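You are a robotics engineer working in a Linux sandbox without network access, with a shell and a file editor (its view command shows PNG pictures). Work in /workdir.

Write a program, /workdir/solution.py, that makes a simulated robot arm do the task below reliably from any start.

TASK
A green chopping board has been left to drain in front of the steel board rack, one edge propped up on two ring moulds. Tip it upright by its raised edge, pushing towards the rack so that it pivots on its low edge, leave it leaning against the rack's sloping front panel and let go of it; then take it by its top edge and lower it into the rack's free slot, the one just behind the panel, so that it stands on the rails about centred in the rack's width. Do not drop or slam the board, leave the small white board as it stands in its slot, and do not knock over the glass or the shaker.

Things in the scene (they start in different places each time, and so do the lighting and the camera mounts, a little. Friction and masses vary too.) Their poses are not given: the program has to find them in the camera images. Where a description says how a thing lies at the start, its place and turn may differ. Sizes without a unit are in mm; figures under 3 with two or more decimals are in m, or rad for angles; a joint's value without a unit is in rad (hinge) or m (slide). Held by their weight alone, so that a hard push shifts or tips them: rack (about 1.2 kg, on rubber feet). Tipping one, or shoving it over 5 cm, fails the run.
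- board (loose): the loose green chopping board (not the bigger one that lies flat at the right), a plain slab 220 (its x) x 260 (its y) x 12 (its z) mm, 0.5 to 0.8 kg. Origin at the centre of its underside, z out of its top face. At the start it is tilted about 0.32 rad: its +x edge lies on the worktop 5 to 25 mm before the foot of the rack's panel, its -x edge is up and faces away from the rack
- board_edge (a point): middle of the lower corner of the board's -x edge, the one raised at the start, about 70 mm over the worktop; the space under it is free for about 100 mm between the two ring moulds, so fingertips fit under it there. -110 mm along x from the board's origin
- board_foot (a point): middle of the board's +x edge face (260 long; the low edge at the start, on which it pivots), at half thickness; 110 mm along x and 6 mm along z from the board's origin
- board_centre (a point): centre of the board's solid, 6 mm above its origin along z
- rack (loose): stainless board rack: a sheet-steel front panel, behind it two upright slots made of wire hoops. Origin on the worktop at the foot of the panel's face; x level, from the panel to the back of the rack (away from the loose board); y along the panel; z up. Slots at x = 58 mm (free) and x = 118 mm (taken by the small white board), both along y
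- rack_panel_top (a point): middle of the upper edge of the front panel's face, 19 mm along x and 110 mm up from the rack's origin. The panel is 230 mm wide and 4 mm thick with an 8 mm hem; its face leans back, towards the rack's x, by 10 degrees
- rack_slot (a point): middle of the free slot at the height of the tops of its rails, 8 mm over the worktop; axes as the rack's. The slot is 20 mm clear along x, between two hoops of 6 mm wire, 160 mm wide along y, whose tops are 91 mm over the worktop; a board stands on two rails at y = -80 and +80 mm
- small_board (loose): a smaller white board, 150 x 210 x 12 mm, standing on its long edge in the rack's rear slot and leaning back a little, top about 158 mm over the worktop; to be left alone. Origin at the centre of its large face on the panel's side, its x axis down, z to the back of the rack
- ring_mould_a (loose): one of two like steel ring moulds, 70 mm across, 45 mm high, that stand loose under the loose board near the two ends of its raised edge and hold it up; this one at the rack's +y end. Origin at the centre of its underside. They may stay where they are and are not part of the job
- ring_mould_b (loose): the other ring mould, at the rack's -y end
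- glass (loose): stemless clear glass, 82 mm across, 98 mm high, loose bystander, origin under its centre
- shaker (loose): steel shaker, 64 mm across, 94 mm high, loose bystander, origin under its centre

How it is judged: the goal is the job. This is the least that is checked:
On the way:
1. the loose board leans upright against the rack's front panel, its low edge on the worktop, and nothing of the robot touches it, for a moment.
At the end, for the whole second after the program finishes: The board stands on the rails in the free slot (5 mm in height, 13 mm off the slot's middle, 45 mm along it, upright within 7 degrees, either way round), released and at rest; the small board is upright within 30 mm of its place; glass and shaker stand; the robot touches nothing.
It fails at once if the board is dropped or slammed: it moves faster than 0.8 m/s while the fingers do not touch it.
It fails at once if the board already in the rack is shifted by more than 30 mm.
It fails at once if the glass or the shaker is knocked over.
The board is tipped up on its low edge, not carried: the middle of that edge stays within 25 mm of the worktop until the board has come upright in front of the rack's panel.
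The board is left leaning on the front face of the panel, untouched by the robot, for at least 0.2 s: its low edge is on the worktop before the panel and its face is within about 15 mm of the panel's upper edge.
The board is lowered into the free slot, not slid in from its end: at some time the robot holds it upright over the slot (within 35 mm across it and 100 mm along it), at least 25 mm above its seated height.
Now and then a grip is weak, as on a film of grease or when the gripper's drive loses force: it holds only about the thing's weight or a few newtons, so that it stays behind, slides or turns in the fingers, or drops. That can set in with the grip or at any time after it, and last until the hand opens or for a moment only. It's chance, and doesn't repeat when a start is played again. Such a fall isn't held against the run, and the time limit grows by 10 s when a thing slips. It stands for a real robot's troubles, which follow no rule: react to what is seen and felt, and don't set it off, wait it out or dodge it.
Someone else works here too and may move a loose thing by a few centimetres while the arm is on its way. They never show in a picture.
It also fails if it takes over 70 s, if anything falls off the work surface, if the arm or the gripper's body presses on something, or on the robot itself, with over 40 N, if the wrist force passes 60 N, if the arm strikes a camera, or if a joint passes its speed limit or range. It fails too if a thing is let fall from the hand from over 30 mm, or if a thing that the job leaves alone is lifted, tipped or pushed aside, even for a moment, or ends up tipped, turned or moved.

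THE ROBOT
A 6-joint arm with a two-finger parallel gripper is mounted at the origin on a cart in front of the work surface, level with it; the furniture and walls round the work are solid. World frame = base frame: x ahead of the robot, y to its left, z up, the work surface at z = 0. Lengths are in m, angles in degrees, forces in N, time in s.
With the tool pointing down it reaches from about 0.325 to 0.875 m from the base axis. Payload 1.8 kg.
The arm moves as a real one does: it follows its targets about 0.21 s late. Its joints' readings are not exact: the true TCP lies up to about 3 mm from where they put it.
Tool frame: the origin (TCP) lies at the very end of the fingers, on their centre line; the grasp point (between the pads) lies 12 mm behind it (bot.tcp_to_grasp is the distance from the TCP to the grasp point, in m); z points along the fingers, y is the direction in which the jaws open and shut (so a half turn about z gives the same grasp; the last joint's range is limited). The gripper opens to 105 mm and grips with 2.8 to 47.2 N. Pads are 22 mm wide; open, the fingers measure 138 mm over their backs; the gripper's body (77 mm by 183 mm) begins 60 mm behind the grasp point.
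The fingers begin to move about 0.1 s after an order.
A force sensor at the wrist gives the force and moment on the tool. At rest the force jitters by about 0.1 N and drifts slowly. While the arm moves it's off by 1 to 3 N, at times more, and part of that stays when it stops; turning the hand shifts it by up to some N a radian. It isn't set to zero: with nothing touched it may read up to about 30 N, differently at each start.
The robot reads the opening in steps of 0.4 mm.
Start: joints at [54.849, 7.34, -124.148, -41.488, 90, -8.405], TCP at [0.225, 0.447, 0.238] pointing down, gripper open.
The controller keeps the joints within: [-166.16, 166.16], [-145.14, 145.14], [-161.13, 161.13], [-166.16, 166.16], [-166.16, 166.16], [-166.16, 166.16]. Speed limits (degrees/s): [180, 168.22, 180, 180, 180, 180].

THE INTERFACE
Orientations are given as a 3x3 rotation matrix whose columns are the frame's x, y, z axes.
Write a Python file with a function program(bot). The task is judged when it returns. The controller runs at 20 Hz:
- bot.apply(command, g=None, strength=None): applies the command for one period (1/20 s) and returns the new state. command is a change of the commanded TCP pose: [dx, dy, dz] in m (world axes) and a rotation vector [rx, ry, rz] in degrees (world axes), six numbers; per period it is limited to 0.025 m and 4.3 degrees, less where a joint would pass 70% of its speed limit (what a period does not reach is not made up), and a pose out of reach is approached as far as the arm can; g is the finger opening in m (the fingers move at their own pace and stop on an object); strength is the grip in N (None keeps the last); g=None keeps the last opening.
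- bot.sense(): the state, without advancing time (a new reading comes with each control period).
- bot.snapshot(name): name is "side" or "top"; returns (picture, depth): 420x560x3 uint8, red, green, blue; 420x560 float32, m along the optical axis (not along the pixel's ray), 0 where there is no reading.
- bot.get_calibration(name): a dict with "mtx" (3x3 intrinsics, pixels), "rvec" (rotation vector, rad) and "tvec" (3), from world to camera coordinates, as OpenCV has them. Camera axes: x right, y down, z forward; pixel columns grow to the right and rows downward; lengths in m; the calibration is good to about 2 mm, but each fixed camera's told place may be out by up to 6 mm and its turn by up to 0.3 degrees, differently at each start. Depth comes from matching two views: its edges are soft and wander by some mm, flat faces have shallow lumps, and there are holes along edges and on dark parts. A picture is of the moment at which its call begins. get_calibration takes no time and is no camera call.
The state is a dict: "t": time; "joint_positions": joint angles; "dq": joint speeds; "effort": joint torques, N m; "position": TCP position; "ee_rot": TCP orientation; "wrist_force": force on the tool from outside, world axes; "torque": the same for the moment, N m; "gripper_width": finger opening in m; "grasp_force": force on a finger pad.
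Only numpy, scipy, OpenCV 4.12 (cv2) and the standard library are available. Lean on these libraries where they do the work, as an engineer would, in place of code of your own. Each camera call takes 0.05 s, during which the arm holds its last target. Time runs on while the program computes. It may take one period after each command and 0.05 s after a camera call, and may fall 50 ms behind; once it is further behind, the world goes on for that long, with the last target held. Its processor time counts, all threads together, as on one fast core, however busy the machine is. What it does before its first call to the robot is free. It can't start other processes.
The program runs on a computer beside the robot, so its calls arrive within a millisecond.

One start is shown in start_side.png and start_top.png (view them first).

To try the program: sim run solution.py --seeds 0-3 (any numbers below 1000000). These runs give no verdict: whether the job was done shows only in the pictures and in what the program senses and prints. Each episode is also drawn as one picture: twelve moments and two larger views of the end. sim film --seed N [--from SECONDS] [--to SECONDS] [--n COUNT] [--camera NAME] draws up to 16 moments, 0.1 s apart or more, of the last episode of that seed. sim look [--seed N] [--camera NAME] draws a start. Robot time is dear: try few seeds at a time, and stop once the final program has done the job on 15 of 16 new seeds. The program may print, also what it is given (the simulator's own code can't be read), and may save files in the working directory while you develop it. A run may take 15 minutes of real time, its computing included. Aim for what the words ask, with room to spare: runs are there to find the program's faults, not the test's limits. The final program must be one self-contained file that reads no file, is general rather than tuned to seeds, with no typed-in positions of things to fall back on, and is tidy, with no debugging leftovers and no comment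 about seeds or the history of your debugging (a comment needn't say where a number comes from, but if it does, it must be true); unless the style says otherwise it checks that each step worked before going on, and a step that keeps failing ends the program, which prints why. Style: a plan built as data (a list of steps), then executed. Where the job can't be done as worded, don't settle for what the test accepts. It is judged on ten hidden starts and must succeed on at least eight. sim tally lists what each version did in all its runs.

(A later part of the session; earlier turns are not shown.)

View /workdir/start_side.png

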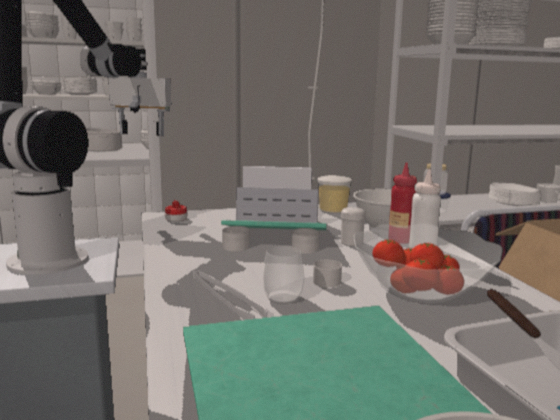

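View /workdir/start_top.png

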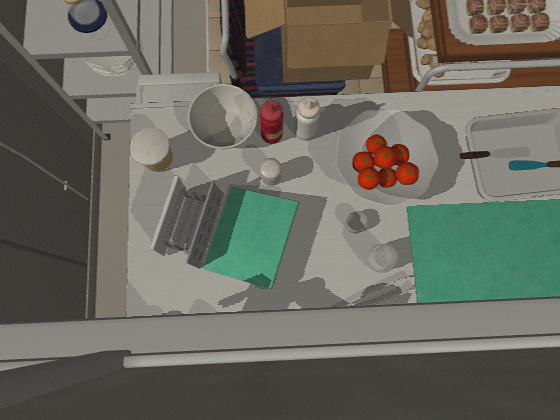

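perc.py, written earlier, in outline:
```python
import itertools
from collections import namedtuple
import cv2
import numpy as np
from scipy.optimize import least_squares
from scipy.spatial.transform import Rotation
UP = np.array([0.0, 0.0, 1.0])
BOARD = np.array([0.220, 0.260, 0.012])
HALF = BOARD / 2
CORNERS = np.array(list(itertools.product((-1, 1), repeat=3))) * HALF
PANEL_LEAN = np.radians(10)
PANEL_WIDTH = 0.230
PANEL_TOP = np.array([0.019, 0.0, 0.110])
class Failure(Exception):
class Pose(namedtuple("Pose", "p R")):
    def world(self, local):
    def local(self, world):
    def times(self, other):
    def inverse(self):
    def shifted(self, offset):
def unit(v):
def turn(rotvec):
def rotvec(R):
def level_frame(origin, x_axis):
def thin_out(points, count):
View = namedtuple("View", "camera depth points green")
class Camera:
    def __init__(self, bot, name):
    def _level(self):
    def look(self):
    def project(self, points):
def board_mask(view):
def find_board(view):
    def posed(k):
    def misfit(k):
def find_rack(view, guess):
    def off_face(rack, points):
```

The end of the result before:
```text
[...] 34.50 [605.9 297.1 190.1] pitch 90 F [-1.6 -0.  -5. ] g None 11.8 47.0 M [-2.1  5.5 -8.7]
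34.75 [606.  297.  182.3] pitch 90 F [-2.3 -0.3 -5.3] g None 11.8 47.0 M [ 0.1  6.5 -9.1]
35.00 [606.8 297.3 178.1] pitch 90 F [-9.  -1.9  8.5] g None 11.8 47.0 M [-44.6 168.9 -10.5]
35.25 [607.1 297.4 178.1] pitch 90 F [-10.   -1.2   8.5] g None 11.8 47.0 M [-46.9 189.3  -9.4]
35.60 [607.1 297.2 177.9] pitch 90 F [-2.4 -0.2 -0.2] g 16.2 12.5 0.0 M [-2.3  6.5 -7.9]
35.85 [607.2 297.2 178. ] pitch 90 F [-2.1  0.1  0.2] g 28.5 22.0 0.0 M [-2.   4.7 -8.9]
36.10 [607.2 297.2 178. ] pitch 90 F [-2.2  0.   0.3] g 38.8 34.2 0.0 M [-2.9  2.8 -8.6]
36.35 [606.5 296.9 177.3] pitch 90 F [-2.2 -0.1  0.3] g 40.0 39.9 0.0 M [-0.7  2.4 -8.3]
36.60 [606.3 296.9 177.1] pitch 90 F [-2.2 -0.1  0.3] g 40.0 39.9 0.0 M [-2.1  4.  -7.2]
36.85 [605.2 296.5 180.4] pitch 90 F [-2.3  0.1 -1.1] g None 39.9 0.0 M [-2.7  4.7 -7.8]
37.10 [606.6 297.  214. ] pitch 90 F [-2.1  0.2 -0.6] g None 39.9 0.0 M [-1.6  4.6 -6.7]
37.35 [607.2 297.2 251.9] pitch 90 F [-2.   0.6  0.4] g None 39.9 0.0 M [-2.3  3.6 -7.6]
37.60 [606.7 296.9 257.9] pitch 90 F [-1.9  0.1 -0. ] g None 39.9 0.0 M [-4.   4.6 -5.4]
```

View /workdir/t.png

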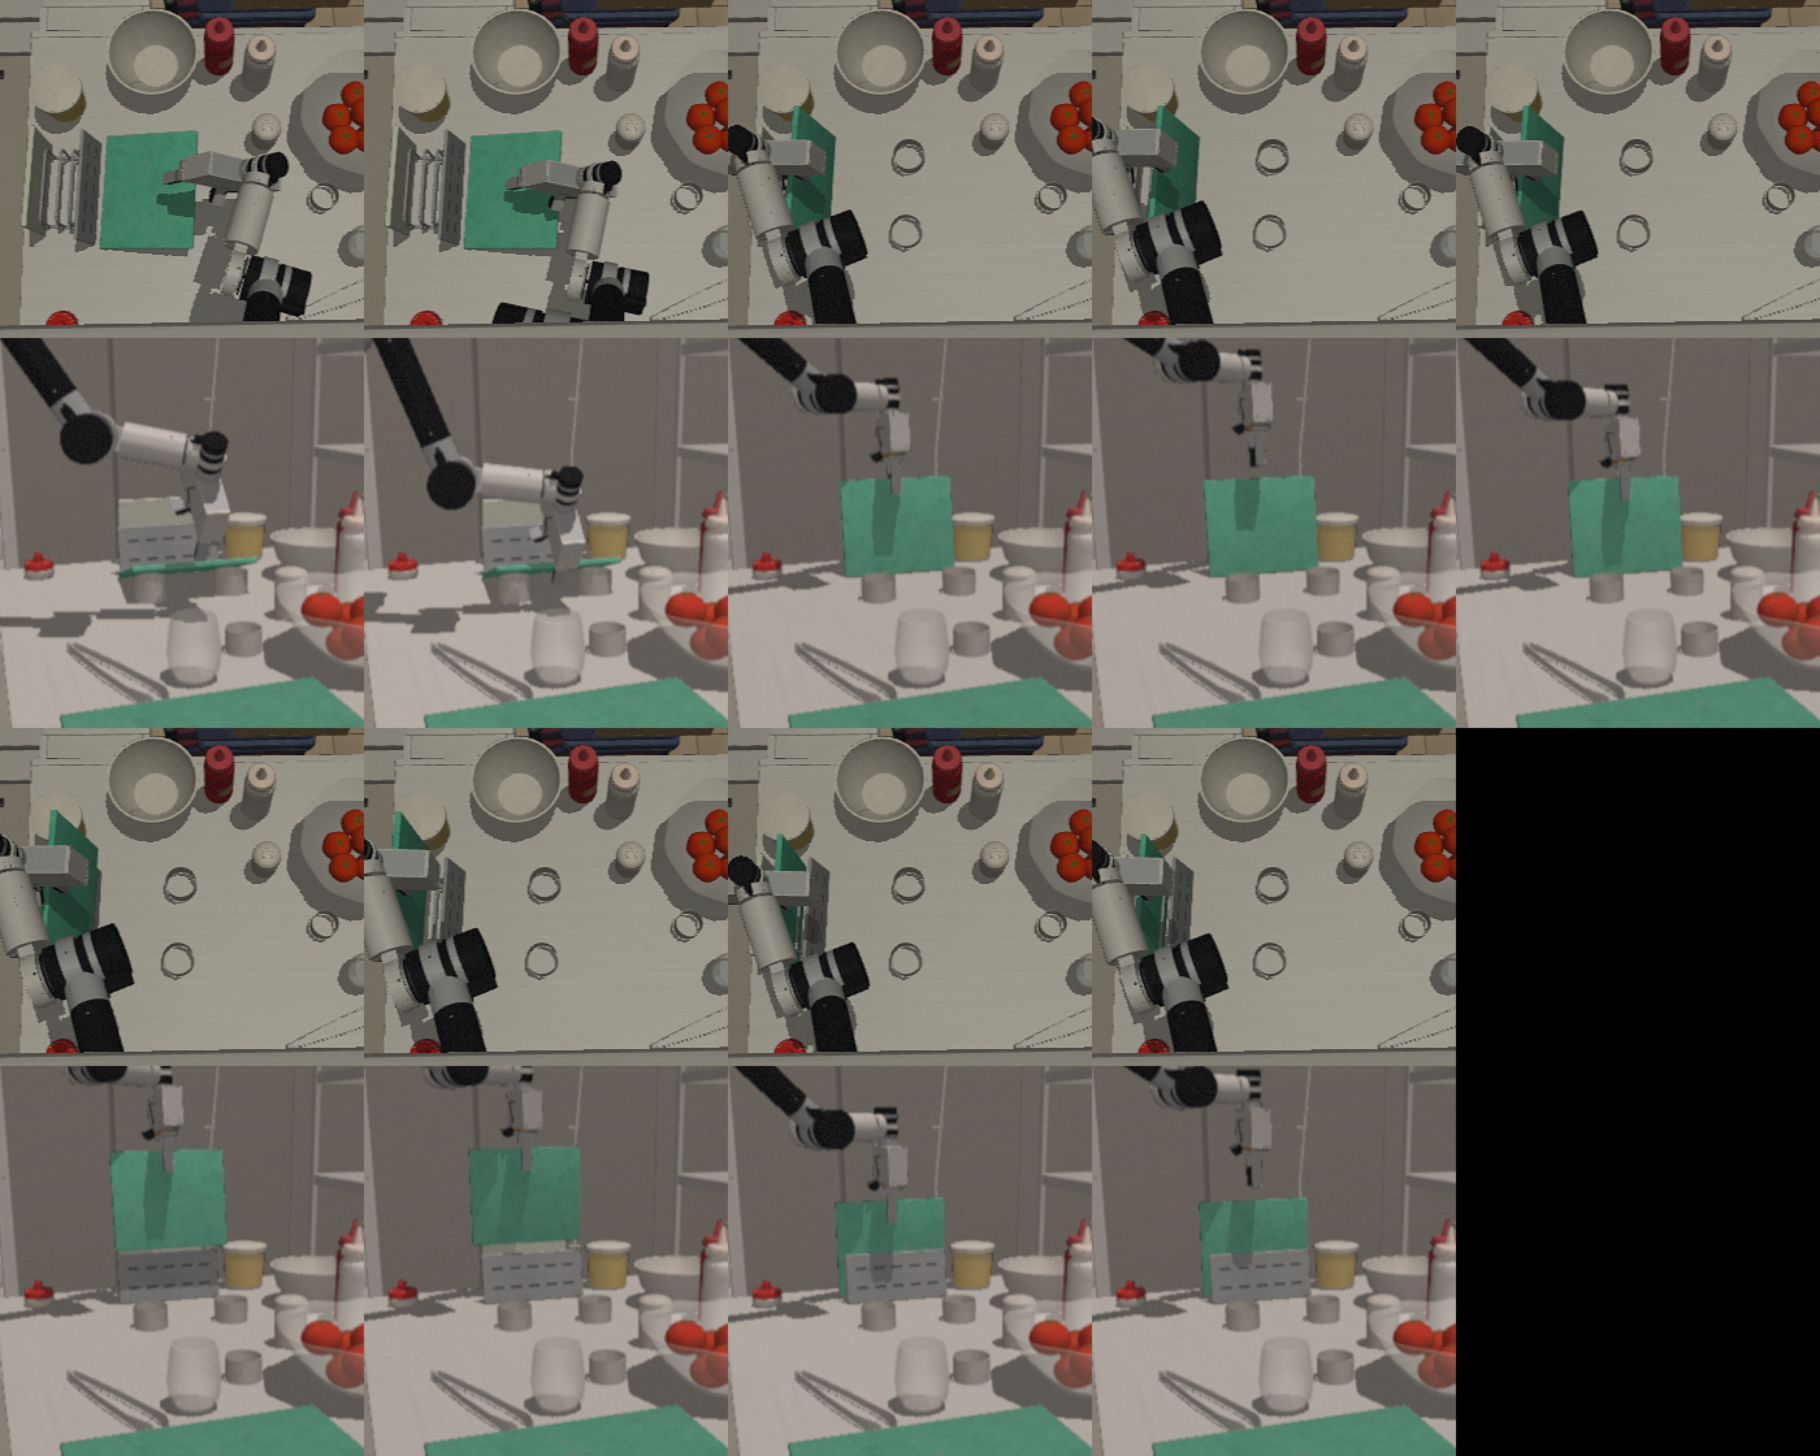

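```bash
cd /workdir; cat > t2.py <<'E'
from perc import *
import pickle,glob,sys
np.set_printoptions(precision=1,suppress=True,linewidth=190)
d=pickle.load(open(sorted(glob.glob('logs/*'))[-1],'rb'))
class B:
    q=None
    def get_calibration(s,n): return d['cal'][n]
    def snapshot(s,n): return s.q
b=B();b.q=d['snaps'][0][2];top=Camera(b,'top');b.q=d['snaps'][1][2];side=Camera(b,'side')
b.q=d['snaps'][2][2];bd=find_board(top.look());rack=find_rack(top.look(),level_frame(bd.world([.11,0,0]),bd.R[:,0]))
def prof(cam,snaps):
    P=[]
    for s in snaps:
        b.q=s;v=cam.look();P.append(rack.local(v.points[(v.depth>0)&~v.green]))
    P=np.vstack(P);e=P[:,0]-P[:,2]*np.tan(PANEL_LEAN);m=(abs(e)<.012)&(abs(P[:,1])<.12)
    print(cam.name,'by z',np.array([np.median(e[m&(abs(P[:,2]-z-.005)<.005)])*1e3 for z in np.arange(.01,.11,.01)]))
    m&=abs(P[:,2]-.066)<.03
    print(cam.name,'by y',np.array([np.median(e[m&(abs(P[:,1]-y-.01)<.01)])*1e3 for y in np.arange(-.12,.12,.02)]))
prof(top,[s[2] for s in d['snaps'] if s[0]=='top'])
prof(side,[s[2] for s in d['snaps'] if s[0]=='side' and s[1]['t']<2])
prof(side,[s[2] for s in d['snaps'] if s[0]=='side' and 24<s[1]['t']<27])
for s in d['snaps']:
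    if s[0]=='side' and 25<s[1]['t']<27:
        b.q=s[2];v=side.look();q=find_board(v);P=q.local(v.points);im=(P[...,2]-.006)
        r=rack.local(v.points);e=r[...,0]-r[...,2]*np.tan(PANEL_LEAN)
        im=np.where(v.green,-im,e)
        L=globals().setdefault('L',[]);L.append(cv2.resize(cv2.applyColorMap(np.clip(im[90:250,200:330]/.02*255+128,0,255).astype(np.uint8),cv2.COLORMAP_TURBO),None,fx=4,fy=4,interpolation=0))
cv2.imwrite('t.png',np.hstack(L))
for c,g,s in d['log']:
    if 29<s['t']<33: print(round(s['t'],2),rack.local(s['position'])*1e3,(s['torque']@rack.R)*100)
E
python3 t2.py 2>&1 | awk 'NR<8||NR%2==0'
```

View /workdir/t.png

```text
top by z [-0.2 -0.   0.2  0.3  0.5  0.3  0.2  0.2  0.7  1.7]
top by y [ 2.7  2.1  1.   1.1  0.4 -1.1 -2.5 -2.3 -1.   0.1  1.8  2.2]
side by z [ 0.9 -2.5 -2.1 -2.2 -2.2 -2.1 -1.6 -0.9 -0.9  0.2]
side by y [-0.8 -1.9 -1.9 -1.9 -1.2 -1.8 -3.  -2.7 -0.8 -1.4 -1.5  1. ]
side by z [-3.7 -2.8 -2.5 -2.3 -2.4 -2.2 -1.7 -1.5 -1.5 -0.7]
side by y [-1.7 -1.7 -1.3 -1.2 -1.5 -2.  -3.6 -3.6 -1.6 -2.2 -1.9  0.7]
29.05 [ 56.7   0.1 243.1] [ 4.   3.2 -6.9]
29.1 [ 56.7   0.1 243.1] [ 3.   3.9 -7.5]
29.2 [ 56.7   0.1 243. ] [ 4.2  4.7 -6.5]
29.3 [ 56.7   0.1 243. ] [ 5.2  2.4 -9.1]
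29.4 [ 56.7   0.1 242.9] [ 4.6  3.7 -7.1]
29.5 [ 56.7   0.1 242.9] [ 5.4  2.2 -8.4]
29.6 [ 56.7   0.2 242.8] [ 3.8  2.3 -6.9]
29.7 [ 56.7   0.2 242.5] [ 4.9  3.7 -8.9]
29.8 [ 56.7   0.2 242.2] [ 4.4  3.7 -7.8]
29.9 [ 56.7   0.2 241.9] [ 2.5  4.2 -7.1]
30.0 [ 56.7   0.2 241.6] [ 2.8  1.6 -4.9]
30.1 [ 56.7   0.2 241.4] [ 2.8  3.2 -9.3]
30.2 [ 56.6   0.2 241.1] [ 2.3  1.9 -8.6]
30.3 [ 56.7   0.3 240.8] [ 3.4 15.5 -8.3]
30.4 [ 58.4   0.  241.9] [ 5.   0.4 -6.2]
30.5 [ 59.7  -0.1 242.5] [  9.7  61.9 -21.9]
30.6 [ 60.2  -0.1 242.5] [ 16.3 102.5 -26.9]
30.7 [ 60.4  -0.1 242.6] [ 19.5 118.  -27.9]
30.8 [ 60.4  -0.1 242.6] [ 19.6 116.5 -28.9]
30.9 [ 60.4  -0.1 242.6] [ 20.2 115.9 -31.6]
31.0 [ 60.4  -0.1 242.6] [ 19.8 125.7 -34.6]
31.1 [ 60.4  -0.1 242.6] [ 17.8 129.7 -35.8]
31.2 [ 60.4  -0.1 242.6] [ 18.1 132.2 -35.2]
31.3 [ 60.1   0.4 242.3] [-29.2 112.6 -32.8]
31.4 [ 59.2   0.6 242.5] [-20.   61.3 -21.8]
31.5 [ 58.6   0.6 242.9] [ -3.2  31.  -14.3]
31.6 [ 58.2   0.5 243.1] [  5.3  13.7 -12.8]
31.7 [ 57.8   0.5 243.1] [ 3.8  6.  -6.6]
31.8 [ 57.4   0.5 243. ] [ 3.5  3.9 -7.5]
31.9 [ 57.1   0.4 243. ] [ 3.1  3.5 -7.1]
32.0 [ 57.1   0.4 243. ] [ 3.7  3.4 -7.6]
32.1 [ 57.1   0.4 243. ] [ 2.8  3.4 -7.4]
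32.2 [ 57.1   0.4 243. ] [ 4.5  2.4 -9.6]
32.3 [ 56.9   0.3 243. ] [ 5.2  3.4 -8.4]
32.4 [ 56.9   0.3 243. ] [ 3.3  3.6 -7. ]
32.5 [ 56.7   0.3 243. ] [ 4.2  9.  -7.6]
32.6 [ 56.7   0.3 243. ] [ 3.8  2.6 -6.5]
32.7 [ 56.7   0.3 243. ] [ 4.3  2.7 -7.7]
32.8 [ 56.7   0.3 243. ] [ 3.7  2.9 -8.6]
32.9 [ 56.6   0.5 242.7] [-0.7  1.8 -8.6]
```

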